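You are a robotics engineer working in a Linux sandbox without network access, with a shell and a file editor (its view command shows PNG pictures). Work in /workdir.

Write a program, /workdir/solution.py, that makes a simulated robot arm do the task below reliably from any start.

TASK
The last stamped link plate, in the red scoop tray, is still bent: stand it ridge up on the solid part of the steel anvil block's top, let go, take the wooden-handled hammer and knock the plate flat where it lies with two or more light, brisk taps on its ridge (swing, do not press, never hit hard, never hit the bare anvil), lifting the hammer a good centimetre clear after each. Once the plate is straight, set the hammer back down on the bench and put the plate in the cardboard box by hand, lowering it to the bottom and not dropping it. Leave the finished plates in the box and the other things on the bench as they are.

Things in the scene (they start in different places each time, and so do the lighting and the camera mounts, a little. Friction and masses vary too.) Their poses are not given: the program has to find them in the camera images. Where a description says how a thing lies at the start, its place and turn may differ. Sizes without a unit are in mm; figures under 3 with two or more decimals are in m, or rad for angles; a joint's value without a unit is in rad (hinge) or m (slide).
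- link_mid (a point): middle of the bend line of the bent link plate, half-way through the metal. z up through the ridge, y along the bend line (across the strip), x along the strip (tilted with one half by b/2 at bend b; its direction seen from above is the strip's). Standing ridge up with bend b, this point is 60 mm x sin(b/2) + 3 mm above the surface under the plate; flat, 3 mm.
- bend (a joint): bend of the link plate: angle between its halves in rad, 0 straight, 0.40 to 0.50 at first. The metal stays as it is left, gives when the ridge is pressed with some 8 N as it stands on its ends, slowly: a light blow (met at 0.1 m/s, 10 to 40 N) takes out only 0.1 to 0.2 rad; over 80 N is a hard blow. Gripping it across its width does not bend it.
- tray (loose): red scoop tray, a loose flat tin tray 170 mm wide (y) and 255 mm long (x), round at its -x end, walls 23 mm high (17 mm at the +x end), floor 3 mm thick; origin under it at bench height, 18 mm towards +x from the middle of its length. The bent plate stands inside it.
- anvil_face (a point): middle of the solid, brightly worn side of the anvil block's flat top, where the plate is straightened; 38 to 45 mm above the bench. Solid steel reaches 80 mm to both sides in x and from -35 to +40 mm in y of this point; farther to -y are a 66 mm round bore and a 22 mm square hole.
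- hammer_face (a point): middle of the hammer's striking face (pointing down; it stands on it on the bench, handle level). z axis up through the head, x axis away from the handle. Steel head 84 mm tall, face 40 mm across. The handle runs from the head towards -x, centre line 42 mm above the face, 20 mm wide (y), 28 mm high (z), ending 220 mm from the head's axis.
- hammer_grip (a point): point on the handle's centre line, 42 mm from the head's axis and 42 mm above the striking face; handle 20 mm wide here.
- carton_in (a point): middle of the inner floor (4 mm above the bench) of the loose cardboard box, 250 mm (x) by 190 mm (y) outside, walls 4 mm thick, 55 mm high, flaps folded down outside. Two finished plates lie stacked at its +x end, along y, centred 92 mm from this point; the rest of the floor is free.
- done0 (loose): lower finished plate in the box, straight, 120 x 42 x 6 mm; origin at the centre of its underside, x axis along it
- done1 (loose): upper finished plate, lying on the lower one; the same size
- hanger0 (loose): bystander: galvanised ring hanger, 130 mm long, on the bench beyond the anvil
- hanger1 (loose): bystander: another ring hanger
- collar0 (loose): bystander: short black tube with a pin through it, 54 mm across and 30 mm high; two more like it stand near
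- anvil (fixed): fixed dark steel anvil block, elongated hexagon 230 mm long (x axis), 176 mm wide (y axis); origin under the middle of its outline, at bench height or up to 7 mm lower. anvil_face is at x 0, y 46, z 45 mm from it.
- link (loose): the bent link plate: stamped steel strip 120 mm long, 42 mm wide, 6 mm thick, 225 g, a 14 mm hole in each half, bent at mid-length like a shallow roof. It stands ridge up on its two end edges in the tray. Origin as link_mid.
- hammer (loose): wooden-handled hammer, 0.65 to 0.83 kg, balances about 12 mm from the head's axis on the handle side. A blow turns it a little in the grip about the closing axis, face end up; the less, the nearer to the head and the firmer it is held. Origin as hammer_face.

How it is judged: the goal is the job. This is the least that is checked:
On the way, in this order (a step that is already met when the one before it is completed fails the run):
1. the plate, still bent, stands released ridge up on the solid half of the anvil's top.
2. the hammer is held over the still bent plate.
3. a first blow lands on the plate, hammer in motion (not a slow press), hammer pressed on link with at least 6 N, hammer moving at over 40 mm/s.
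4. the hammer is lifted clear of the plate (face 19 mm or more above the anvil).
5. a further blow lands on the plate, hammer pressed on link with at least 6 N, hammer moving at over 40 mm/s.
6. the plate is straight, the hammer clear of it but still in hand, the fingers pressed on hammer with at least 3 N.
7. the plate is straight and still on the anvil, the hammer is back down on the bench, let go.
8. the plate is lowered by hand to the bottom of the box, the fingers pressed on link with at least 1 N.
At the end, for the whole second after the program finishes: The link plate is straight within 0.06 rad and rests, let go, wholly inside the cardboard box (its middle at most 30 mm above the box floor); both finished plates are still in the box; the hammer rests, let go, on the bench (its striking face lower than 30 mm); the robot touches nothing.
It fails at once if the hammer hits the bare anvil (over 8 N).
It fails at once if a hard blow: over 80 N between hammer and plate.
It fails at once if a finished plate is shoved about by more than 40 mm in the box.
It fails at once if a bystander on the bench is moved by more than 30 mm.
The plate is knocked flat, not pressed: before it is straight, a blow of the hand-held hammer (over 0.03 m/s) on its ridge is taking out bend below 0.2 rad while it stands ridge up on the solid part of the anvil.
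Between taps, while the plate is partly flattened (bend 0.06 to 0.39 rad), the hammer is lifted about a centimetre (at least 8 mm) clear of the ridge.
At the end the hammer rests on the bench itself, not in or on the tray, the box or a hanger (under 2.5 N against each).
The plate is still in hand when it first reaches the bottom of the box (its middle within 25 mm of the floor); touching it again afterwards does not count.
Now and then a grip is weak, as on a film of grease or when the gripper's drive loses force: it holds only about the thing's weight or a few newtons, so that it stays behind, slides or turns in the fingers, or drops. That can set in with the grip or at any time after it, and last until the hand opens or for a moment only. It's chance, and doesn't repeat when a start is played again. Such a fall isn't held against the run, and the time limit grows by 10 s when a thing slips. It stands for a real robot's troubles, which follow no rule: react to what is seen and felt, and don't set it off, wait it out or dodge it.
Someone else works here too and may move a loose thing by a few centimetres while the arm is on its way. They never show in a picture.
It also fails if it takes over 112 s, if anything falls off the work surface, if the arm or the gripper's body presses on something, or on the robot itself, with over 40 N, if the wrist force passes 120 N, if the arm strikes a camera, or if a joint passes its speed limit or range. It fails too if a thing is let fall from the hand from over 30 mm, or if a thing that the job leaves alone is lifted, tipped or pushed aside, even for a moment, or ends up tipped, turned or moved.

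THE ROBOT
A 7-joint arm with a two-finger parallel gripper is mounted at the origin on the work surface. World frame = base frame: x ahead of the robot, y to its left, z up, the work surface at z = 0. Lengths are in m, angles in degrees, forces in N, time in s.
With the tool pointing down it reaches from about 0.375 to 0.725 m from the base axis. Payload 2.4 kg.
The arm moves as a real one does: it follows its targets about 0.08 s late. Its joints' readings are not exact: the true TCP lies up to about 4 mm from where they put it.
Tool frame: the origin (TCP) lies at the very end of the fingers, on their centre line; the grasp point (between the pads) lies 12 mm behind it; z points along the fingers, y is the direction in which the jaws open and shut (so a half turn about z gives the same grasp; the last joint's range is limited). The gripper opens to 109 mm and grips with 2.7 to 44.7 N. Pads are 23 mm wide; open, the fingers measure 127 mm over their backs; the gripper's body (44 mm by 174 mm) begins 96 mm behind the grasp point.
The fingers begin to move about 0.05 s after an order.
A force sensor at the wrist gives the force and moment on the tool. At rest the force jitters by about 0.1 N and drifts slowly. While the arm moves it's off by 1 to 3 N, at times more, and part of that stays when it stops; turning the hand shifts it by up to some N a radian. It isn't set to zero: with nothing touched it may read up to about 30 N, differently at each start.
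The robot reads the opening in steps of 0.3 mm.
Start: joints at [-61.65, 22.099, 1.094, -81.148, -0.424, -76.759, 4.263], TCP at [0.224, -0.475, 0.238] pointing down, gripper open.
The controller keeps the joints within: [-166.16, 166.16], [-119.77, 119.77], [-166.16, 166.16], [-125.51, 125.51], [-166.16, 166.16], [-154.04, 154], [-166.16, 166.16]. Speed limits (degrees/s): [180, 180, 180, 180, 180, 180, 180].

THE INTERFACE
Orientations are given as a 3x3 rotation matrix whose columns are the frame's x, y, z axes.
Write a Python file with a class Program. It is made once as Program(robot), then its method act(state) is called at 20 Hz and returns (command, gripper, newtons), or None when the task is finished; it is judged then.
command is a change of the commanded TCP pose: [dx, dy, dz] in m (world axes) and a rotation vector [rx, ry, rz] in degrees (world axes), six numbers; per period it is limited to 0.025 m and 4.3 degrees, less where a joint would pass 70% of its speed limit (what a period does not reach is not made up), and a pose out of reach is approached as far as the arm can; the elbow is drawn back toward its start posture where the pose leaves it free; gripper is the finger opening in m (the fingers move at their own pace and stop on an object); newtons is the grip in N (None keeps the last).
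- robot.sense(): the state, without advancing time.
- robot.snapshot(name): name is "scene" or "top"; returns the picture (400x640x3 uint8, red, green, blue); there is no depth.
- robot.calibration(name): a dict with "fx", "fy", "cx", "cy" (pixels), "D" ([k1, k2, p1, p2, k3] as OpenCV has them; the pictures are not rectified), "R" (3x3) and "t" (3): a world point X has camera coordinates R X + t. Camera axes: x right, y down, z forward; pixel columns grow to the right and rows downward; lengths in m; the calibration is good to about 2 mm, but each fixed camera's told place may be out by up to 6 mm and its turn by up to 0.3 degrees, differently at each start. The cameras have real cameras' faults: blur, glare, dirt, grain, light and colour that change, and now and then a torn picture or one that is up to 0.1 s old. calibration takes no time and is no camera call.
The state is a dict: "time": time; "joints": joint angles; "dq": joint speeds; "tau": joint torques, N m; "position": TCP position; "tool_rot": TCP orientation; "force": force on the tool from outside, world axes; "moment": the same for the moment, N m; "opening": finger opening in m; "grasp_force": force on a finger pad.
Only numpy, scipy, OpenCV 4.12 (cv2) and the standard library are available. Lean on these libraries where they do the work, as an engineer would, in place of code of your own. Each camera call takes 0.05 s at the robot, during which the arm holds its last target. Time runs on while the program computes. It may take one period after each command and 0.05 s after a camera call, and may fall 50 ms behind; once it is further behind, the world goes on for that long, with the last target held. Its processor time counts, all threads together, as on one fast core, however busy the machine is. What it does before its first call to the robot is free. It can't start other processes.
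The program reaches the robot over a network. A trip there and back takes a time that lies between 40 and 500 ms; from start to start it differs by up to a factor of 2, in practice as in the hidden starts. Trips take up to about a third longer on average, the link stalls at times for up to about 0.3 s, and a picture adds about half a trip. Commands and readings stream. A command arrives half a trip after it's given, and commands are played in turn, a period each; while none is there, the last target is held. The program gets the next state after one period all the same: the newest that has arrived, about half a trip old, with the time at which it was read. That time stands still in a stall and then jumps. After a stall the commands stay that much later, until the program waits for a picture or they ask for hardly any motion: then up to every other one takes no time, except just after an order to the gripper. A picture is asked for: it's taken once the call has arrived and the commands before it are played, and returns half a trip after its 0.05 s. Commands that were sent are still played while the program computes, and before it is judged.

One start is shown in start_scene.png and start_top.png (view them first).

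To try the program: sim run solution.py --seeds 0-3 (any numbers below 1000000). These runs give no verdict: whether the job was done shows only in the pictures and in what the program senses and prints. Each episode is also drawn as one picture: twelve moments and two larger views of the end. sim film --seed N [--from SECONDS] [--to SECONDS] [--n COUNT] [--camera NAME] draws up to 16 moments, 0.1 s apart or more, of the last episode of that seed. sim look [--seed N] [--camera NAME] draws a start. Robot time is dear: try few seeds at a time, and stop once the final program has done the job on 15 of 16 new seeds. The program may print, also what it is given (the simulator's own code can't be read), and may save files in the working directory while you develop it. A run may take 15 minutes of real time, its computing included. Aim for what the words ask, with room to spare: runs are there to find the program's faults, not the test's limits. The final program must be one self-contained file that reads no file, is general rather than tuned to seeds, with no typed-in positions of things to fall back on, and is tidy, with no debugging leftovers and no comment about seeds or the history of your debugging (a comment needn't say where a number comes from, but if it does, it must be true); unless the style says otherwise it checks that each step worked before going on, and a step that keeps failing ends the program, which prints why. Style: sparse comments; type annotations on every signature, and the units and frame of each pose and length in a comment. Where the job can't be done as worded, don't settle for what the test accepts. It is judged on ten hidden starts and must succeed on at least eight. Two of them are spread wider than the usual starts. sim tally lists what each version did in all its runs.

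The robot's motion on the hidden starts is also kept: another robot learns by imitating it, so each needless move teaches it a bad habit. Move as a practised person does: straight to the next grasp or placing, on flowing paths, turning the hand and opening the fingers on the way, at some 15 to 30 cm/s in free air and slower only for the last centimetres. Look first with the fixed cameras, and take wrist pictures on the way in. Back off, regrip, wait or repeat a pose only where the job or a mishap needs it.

View /workdir/start_scene.png

View /workdir/start_top.png

```bash
cd /workdir; ls -la; sim --help; sim run --help; sim look --help; sim film --help; nproc; python3 -c "import sys,scipy,cv2;print(sys.version,scipy.__version__,cv2.__version__)"
```

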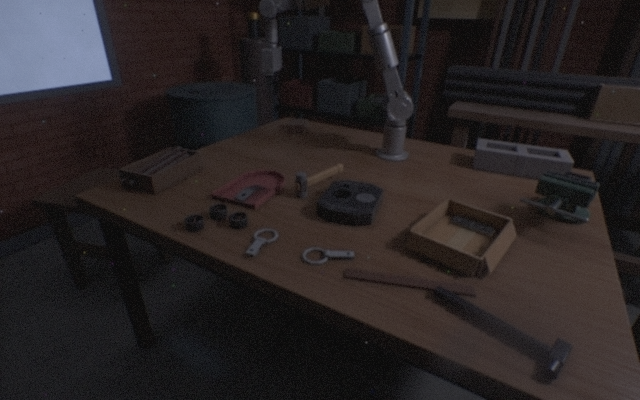

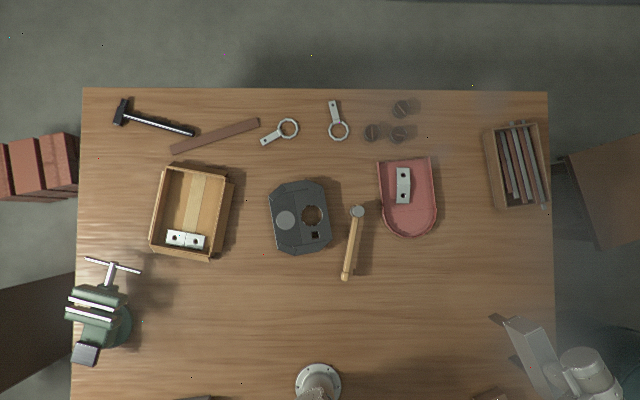

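```text
total 800
drwxr-xr-x  3 agent agent   4096 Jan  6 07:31 .
drwxr-xr-x 23 root  root    4096 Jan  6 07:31 ..
drwxr-xr-x  2 agent agent   4096 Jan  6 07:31 pics
-rw-r--r--  1 agent agent 402188 Jan  1  1970 start_scene.png
-rw-r--r--  1 agent agent 398697 Jan  1  1970 start_top.png
usage: sim [-h] {run,look,film,tally} ...

positional arguments:
  {run,look,film,tally}

options:
  -h, --help            show this help message and exit
usage: sim run [-h] [--seeds SEEDS] [--film] program

positional arguments:
  program

options:
  -h, --help     show this help message and exit
  --seeds SEEDS
  --film
usage: sim look [-h] [--seed SEED] [--camera CAMERA]

options:
  -h, --help       show this help message and exit
  --seed SEED
  --camera CAMERA
usage: sim film [-h] [--seed SEED] [--from START] [--to STOP] [--n N]
                [--camera CAMERA]

options:
  -h, --help       show this help message and exit
  --seed SEED
  --from START
  --to STOP
  --n N
  --camera CAMERA
4
3.13.15 (main, Aug  5 2026, 12:25:43) [GCC 15.3.0] 1.16.1 4.12.0
```

```bash
cd /workdir; cat > probe.py <<'E'
import numpy as np, cv2, pickle, time, os
class Program:
    def __init__(s, robot):
        s.r=robot
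        d={}
        st=robot.sense()
        for n in ("top","scene"):
            d[n+"_cal"]=robot.calibration(n)
            d[n]=[]
            for i in range(3):
                d[n].append(robot.snapshot(n))
        d['st']=st
        print(st, robot.sense()['time'])
        print(d['top_cal'],d['scene_cal'])
        os.makedirs('data',exist_ok=True)
        k=len(os.listdir('data'))
        pickle.dump(d,open('data/%d_%d.pkl'%(time.time()*1000,os.getpid()),'wb'))
    def act(s,st):
        return None
E
time sim run probe.py --seeds 0-1; ls -la data pics; sim look --seed 2; sim tally
```

```text
seed 0: ran (2.83 s)
  peaks (forces smoothed over 0.04 s; joint_speed as a share of its limit): {'wrist_N': 0.01, 'joint_speed': 0.0}
  printed:
    {'time': 0.0, 'joints': array([-61.76220946,  22.10082675,   1.25495207, -81.15244253,
            -0.27178958, -76.67505451,   4.3130934 ]), 'dq': array([-0.06732357, -0.04268005, -0.05700004,  0.03222959,  0.03987531,
            0.08129518, -0.00848651]), 'tau': array([ -0.12532954, -24.15632278,  -1.04207951,  10.42128385,
            -0.36494212,  -0.06641669,   0.03762058]), 'position': array([ 0.22485716, -0.47501279,  0.23824608]), 'tool_rot': array([[ 4.24981389e-01, -9.05194053e-01,  3.81388533e-03],
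           [-9.05201461e-01, -4.24982279e-01,  6.14286071e-04],
           [ 1.06478558e-03, -3.71339472e-03, -9.99992538e-01]]), 'force': array([  6.85584884,  13.4174843 , -22.48962987]), 'moment': array([ 0.42070239, -0.01497031,  0.11796517]), 'grasp_force': 0.0, 'opening': 0.10877200000000001} 1.4583
    {'fx': 366.73, 'fy': 366.79, 'cx': 320.78, 'cy': 191.74, 'D': array([-3.283e-02,  3.659e-02, -2.300e-04,  3.000e-05, -1.260e-02]), 'R': array([[ 1.11049401e-02, -9.99937976e-01, -8.51207220e-04],
           [-9.97039496e-01, -1.10079706e-02, -7.60990710e-02],
           [ 7.60849810e-02,  1.69376284e-03, -9.97099898e-01]]), 't': array([-0.0068306 ,  0.62089408,  1.162426  ])} {'fx': 358.1666666666667, 'fy': 358.00000000000006, 'cx': 320.3333333333333, 'cy': 199.83333333333334, 'D': array([-0.028 ,  0.0185,  0.    ,  0.    ,  0.    ]), 'R': array([[-0.46355033,  0.88603306,  0.00815517],
           [ 0.40475982,  0.21992964, -0.88758123],
           [-0.78821988, -0.40813769, -0.46057903]]), 't': array([ 0.2863997 , -0.20440137,  1.62745354])}
seed 1: ran (3.61 s)
  peaks (forces smoothed over 0.04 s; joint_speed as a share of its limit): {'wrist_N': 0.01, 'joint_speed': 0.0}
  printed:
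    {'time': 0.0, 'joints': array([-61.76213446,  22.10089548,   1.25484749, -81.15251718,
            -0.27176839, -76.67485615,   4.31294517]), 'dq': array([-0.05806313, -0.01916185,  0.06382038,  0.0870139 ,  0.04782453,
            0.03322627,  0.00965638]), 'tau': array([ -0.11984214, -24.11549134,  -1.02245035,  10.46988913,
            -0.32856998,  -0.05073455,   0.03698127]), 'position': array([ 0.22485736, -0.47501327,  0.23824505]), 'tool_rot': array([[ 4.24983306e-01, -9.05193152e-01,  3.81408952e-03],
           [-9.05200560e-01, -4.24984200e-01,  6.13314137e-04],
           [ 1.06576003e-03, -3.71316424e-03, -9.99992538e-01]]), 'force': array([  2.06454155, -12.61977557,  -5.79462786]), 'moment': array([ 0.03346348, -0.0019865 ,  0.00474304]), 'grasp_force': 0.0, 'opening': 0.10877200000000001} 2.2083
    {'fx': 366.73, 'fy': 366.79, 'cx': 320.78, 'cy': 191.74, 'D': array([-3.283e-02,  3.659e-02, -2.300e-04,  3.000e-05, -1.260e-02]), 'R': array([[ 0.01430828, -0.9995822 ,  0.02511361],
           [-0.99677395, -0.01624282, -0.07859939],
           [ 0.07897446, -0.02390797, -0.99658991]]), 't': array([-0.01871983,  0.62203285,  1.14272147])} {'fx': 358.1666666666667, 'fy': 358.00000000000006, 'cx': 320.3333333333333, 'cy': 199.83333333333334, 'D': array([-0.028 ,  0.0185,  0.    ,  0.    ,  0.    ]), 'R': array([[-0.48604259,  0.87373651, -0.01863068],
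           [ 0.42550073,  0.21796944, -0.87831569],
           [-0.76335557, -0.4348262 , -0.47771795]]), 't': array([ 0.31503183, -0.2372209 ,  1.60918412])}
2 run
data:
total 9016
drwxr-xr-x 2 agent agent    4096 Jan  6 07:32 .
drwxr-xr-x 4 agent agent    4096 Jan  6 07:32 ..
-rw-r--r-- 1 agent agent 4609722 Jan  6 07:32 1799220725547_864.pkl
-rw-r--r-- 1 agent agent 4609722 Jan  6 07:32 1799220726259_867.pkl

pics:
total 8
drwxr-xr-x 2 agent agent 4096 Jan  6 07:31 .
drwxr-xr-x 4 agent agent 4096 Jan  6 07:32 ..
picture: /workdir/pics/look_1.png
version 1, probe.py: 2 runs, on seeds 0-1; peak wrist force 0 N, highest fall 0 mm, largest shift of a thing to be left alone 0 mm
The program as it stands hasn't run.

real	0m5.048s
user	0m0.023s
sys	0m0.004s
```

```bash
cd /workdir; for s in 3 4 5 6 7 8 9 10 11 12 13; do sim look --seed $s --camera top; done; python3 -c "
import cv2,glob
for f in sorted(glob.glob('pics/*')): print(f,cv2.imread(f).shape)"; sim look --camera foo
```

View /workdir/pics/look_1.png

```text
picture: /workdir/pics/look_2.png
picture: /workdir/pics/look_3.png
picture: /workdir/pics/look_4.png
picture: /workdir/pics/look_5.png
picture: /workdir/pics/look_6.png
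picture: /workdir/pics/look_7.png
picture: /workdir/pics/look_8.png
picture: /workdir/pics/look_9.png
picture: /workdir/pics/look_10.png
picture: /workdir/pics/look_11.png
picture: /workdir/pics/look_12.png
pics/look_1.png (400, 640, 3)
pics/look_10.png (400, 640, 3)
pics/look_11.png (400, 640, 3)
pics/look_12.png (400, 640, 3)
pics/look_2.png (400, 640, 3)
pics/look_3.png (400, 640, 3)
pics/look_4.png (400, 640, 3)
pics/look_5.png (400, 640, 3)
pics/look_6.png (400, 640, 3)
pics/look_7.png (400, 640, 3)
pics/look_8.png (400, 640, 3)
pics/look_9.png (400, 640, 3)
refused: cameras: scene, top
```

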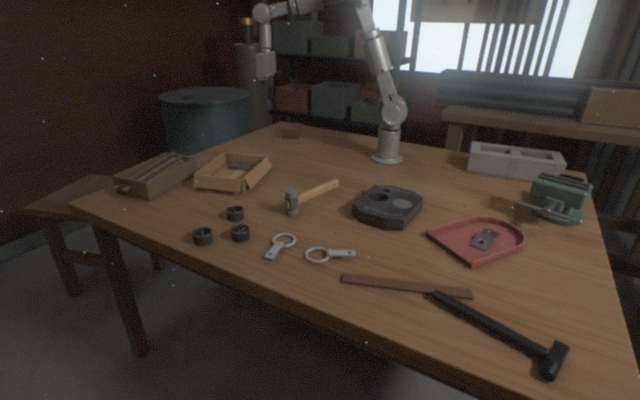

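```bash
cd /workdir; python3 -c "
import cv2,numpy as np
ims=[cv2.imread('start_top.png')]+[cv2.imread('pics/look_%d.png'%i) for i in range(2,13)]
ims=[cv2.resize(i[70:330,90:550],None,fx=1.4,fy=1.4,interpolation=cv2.INTER_CUBIC) for i in ims]
cv2.imwrite('m.png',np.vstack([np.hstack(ims[i:i+3]) for i in range(0,12,3)]))
cv2.imwrite('z.png',cv2.resize(cv2.imread('start_top.png')[130:300,140:460],None,fx=5,fy=5,interpolation=cv2.INTER_CUBIC))"
```

View /workdir/m.png

View /workdir/z.png

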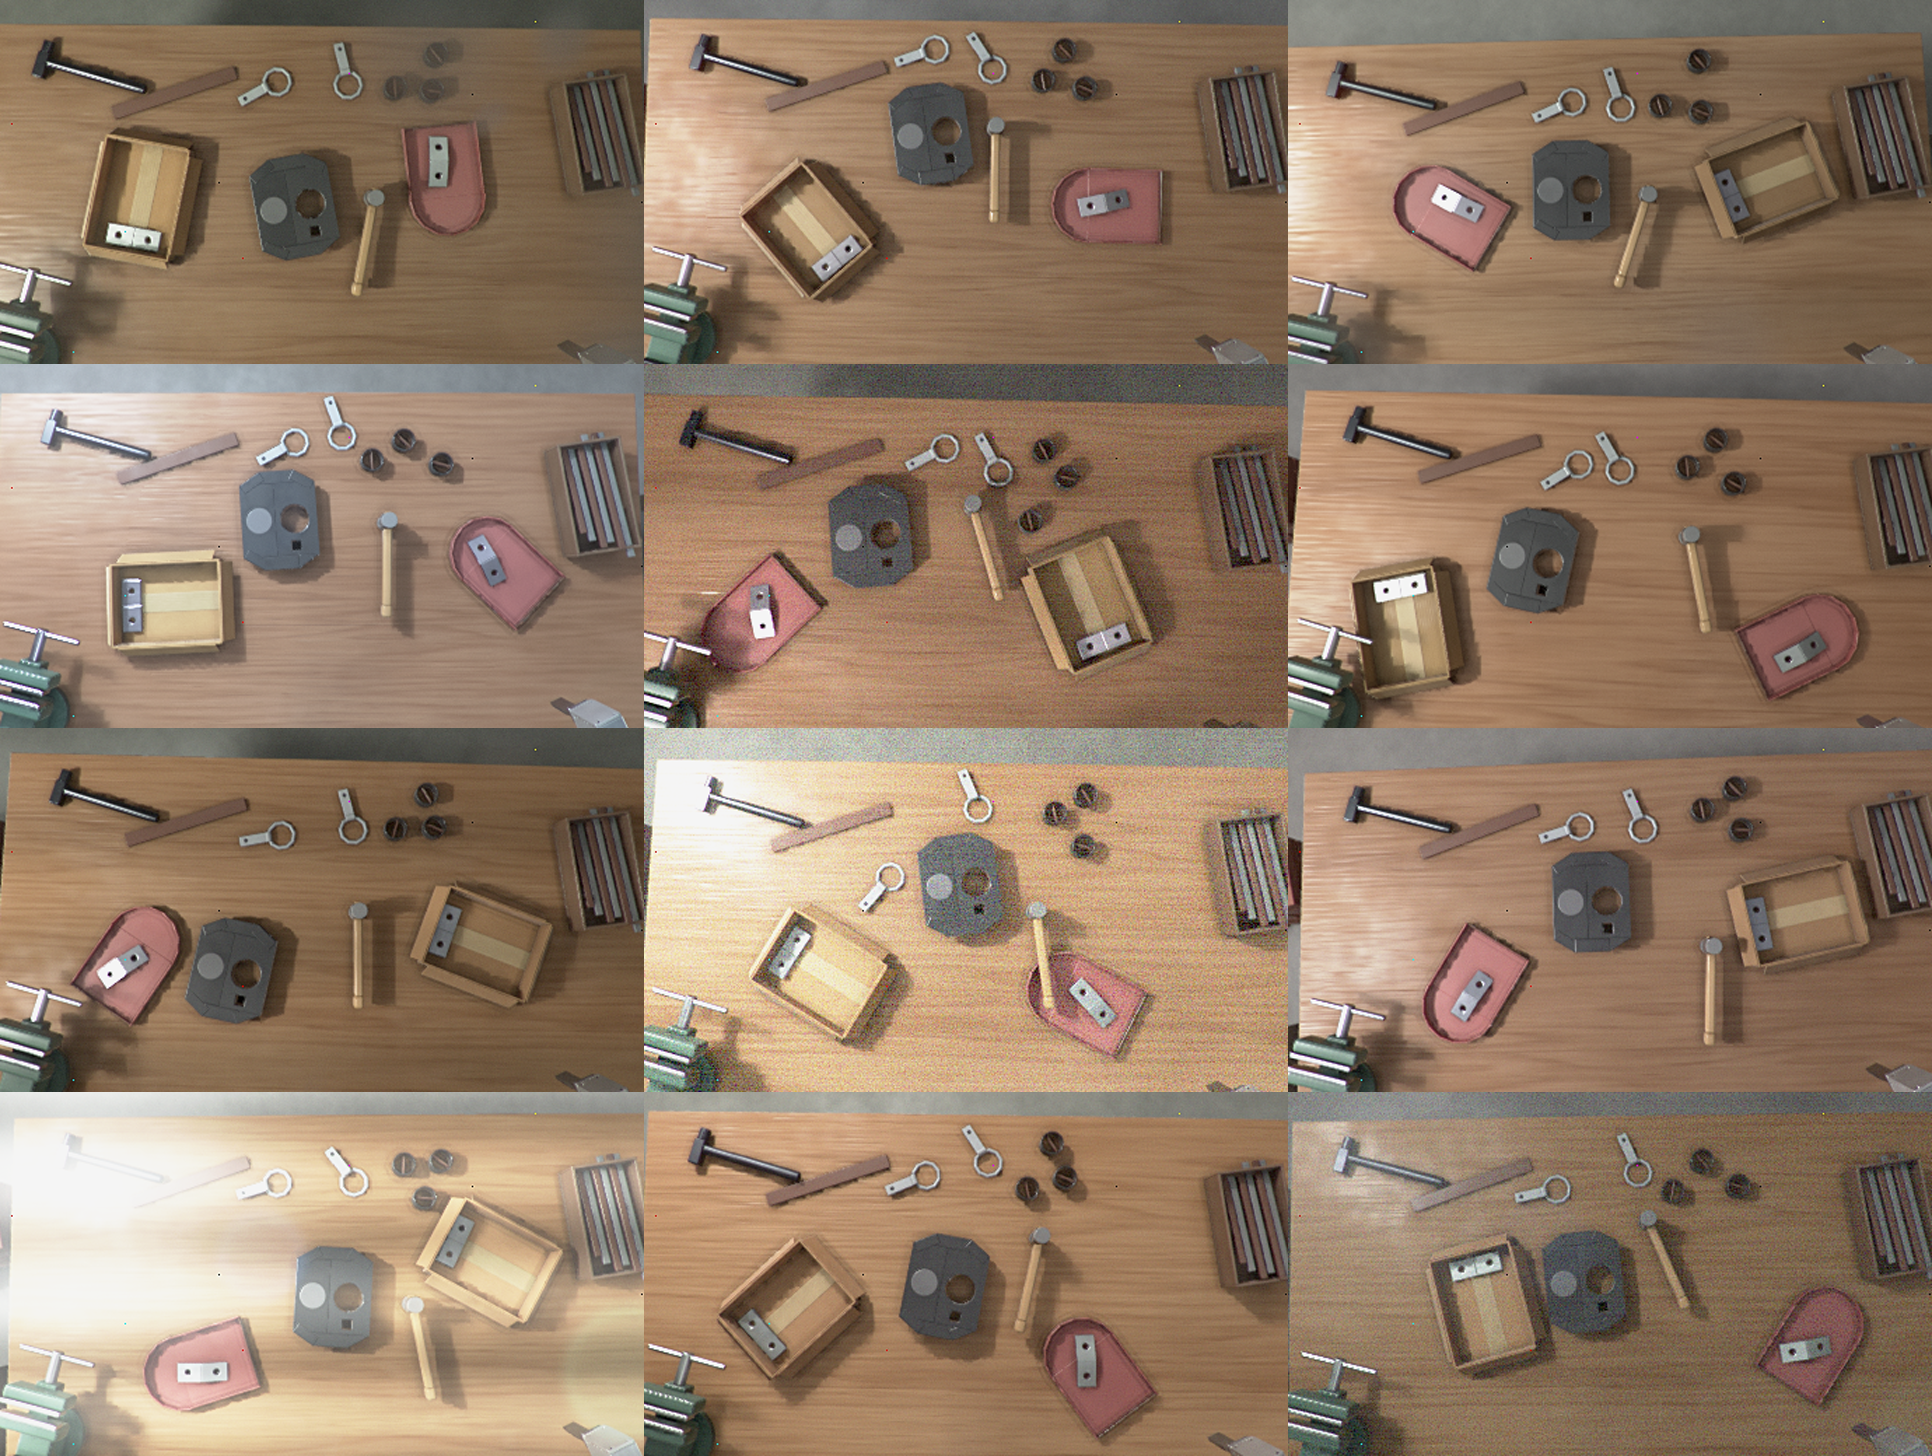

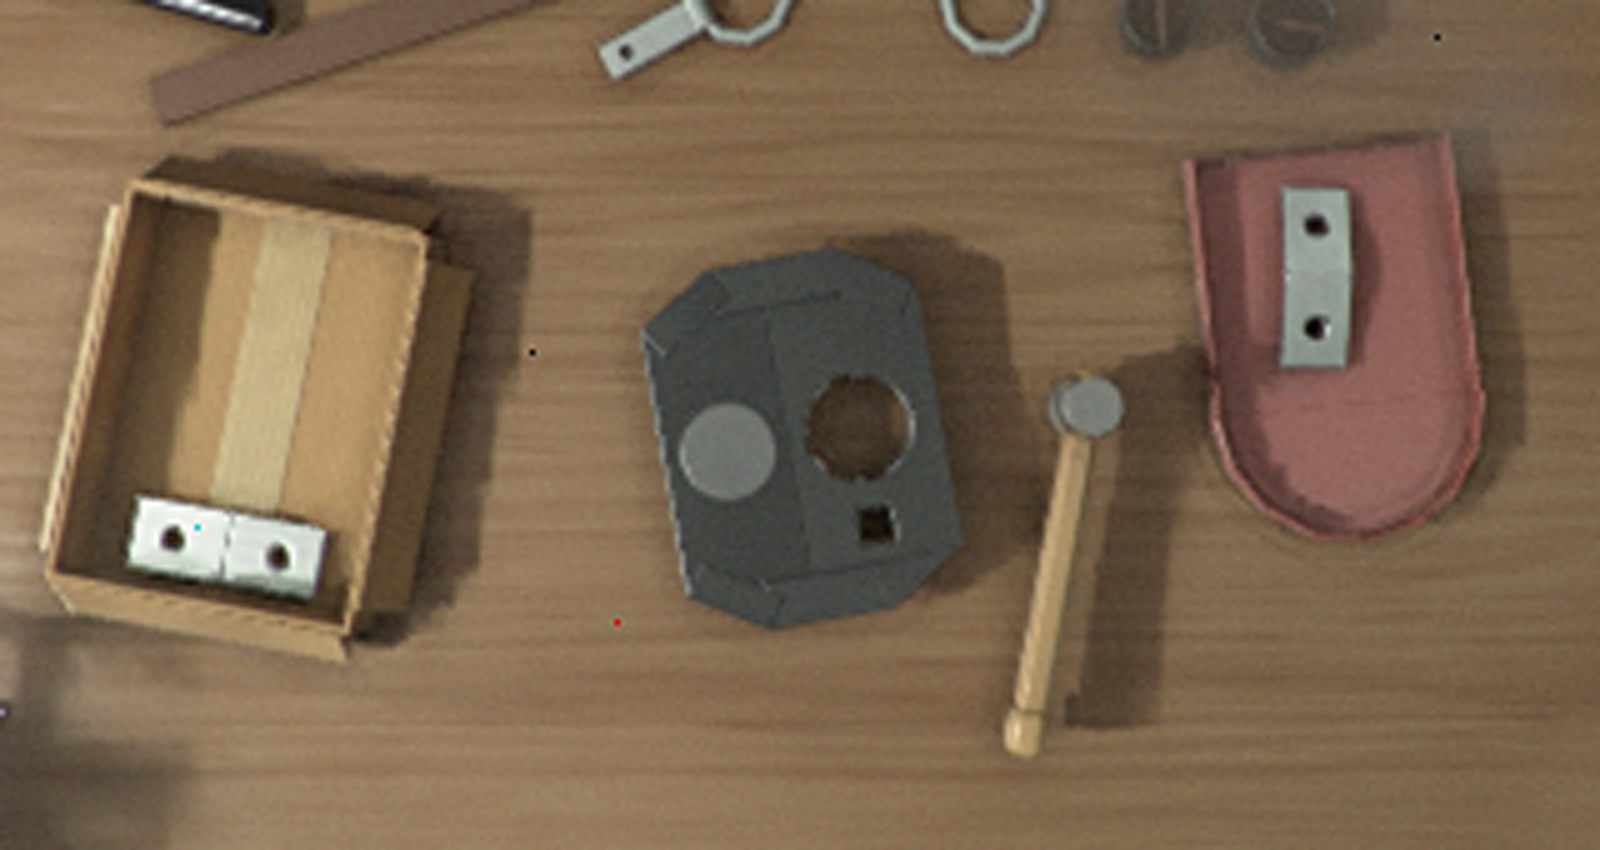

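```bash
cd /workdir; rm -rf data; cat > probe.py <<'E'
import numpy as np, cv2, pickle, time, os
class Program:
    def __init__(s, robot):
        d={}
        for n in ("top","scene"):
            d[n+"_cal"]=robot.calibration(n)
            d[n]=robot.snapshot(n)
        os.makedirs('data',exist_ok=True)
        f='data/%d_%d.pkl'%(time.time()*1000,os.getpid())
        pickle.dump(d,open(f,'wb'))
        print(f)
    def act(s,st):
        return None
E
sim run probe.py --seeds 0-15 > p.log; python3 - <<'E'
import re,os
t=open('p.log').read()
for s,d,f in re.findall(r'seed (\d+): ran \((.*?) s\).*?(data/\S+)',t,re.S): os.rename(f,'data/s%s.pkl'%s); print(s,d,end='; ')
E
mkdir looks; for s in $(seq 100 179); do f=$(sim look --seed $s --camera top | awk '{print $2}'); mv $f looks/t$s.png; done; ls looks | wc -l
```

```bash
cd /workdir; cat > v.py <<'E'
import numpy as np,cv2,pickle
def load(s): return pickle.load(open('data/s%d.pkl'%s,'rb'))
def proj(c,P):
    P=np.asarray(P,float);X=P@c['R'].T+c['t'];x=X[...,0]/X[...,2];y=X[...,1]/X[...,2];r=x*x+y*y;k=c['D']
    f=1+r*(k[0]+r*(k[1]+r*k[4]))
    return np.stack([c['fx']*(x*f+2*k[2]*x*y+k[3]*(r+2*x*x))+c['cx'],c['fy']*(y*f+k[2]*(r+2*y*y)+2*k[3]*x*y)+c['cy']],-1)
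def ortho(im,c,cx,cy,z,hx,hy,res,yaw=0):
    x,y=np.meshgrid(np.arange(-hx,hx,res),np.arange(-hy,hy,res))
    y=-y
    P=np.stack([cx+x*np.cos(yaw)-y*np.sin(yaw),cy+x*np.sin(yaw)+y*np.cos(yaw),0*x+z],-1)
    u=proj(c,P).astype(np.float32)
    return cv2.remap(im,u[...,0],u[...,1],cv2.INTER_CUBIC)
E
python3 - <<'E'
from v import *
d=load(1)
a=ortho(d['top'],d['top_cal'],.45,0,.02,.55,.6,.001)
b=ortho(d['scene'],d['scene_cal'],.45,0,.02,.55,.6,.001)
cv2.imwrite('z.png',np.hstack([a,b])[...,::-1])
for s in range(16):
    d=load(s);print([(-d[c]['R'].T@d[c]['t']).round(3) for c in('top_cal','scene_cal')])
E
```

View /workdir/z.png

```text
0 1.81; 1 2.07; 2 1.86; 3 1.89; 4 1.9; 5 2.08; 6 1.88; 7 1.88; 8 1.82; 9 1.81; 10 1.88; 11 1.82; 12 2.05; 13 2.08; 14 1.9; 15 2.09; 80
```

```text
[array([ 0.531, -0.002,  1.206]), array([1.498, 0.455, 0.566])]
[array([0.53 , 0.019, 1.188]), array([1.482, 0.476, 0.566])]
[array([ 0.528, -0.01 ,  1.189]), array([1.471, 0.482, 0.56 ])]
[array([ 0.557, -0.013,  1.222]), array([1.488, 0.481, 0.561])]
[array([ 0.547, -0.01 ,  1.212]), array([1.511, 0.472, 0.555])]
[array([ 0.534, -0.002,  1.22 ]), array([1.51 , 0.477, 0.562])]
[array([0.526, 0.003, 1.186]), array([1.5  , 0.483, 0.571])]
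[array([ 0.515, -0.002,  1.197]), array([1.473, 0.462, 0.541])]
[array([0.53 , 0.012, 1.223]), array([1.498, 0.494, 0.56 ])]
[array([ 0.545, -0.007,  1.205]), array([1.469, 0.475, 0.569])]
[array([ 0.526, -0.009,  1.209]), array([1.509, 0.469, 0.543])]
[array([ 5.410e-01, -1.000e-03,  1.222e+00]), array([1.48 , 0.47 , 0.574])]
[array([0.538, 0.012, 1.194]), array([1.511, 0.486, 0.545])]
[array([0.554, 0.009, 1.217]), array([1.471, 0.488, 0.543])]
[array([0.559, 0.013, 1.197]), array([1.473, 0.494, 0.579])]
[array([ 0.56 , -0.014,  1.215]), array([1.48 , 0.466, 0.536])]
```

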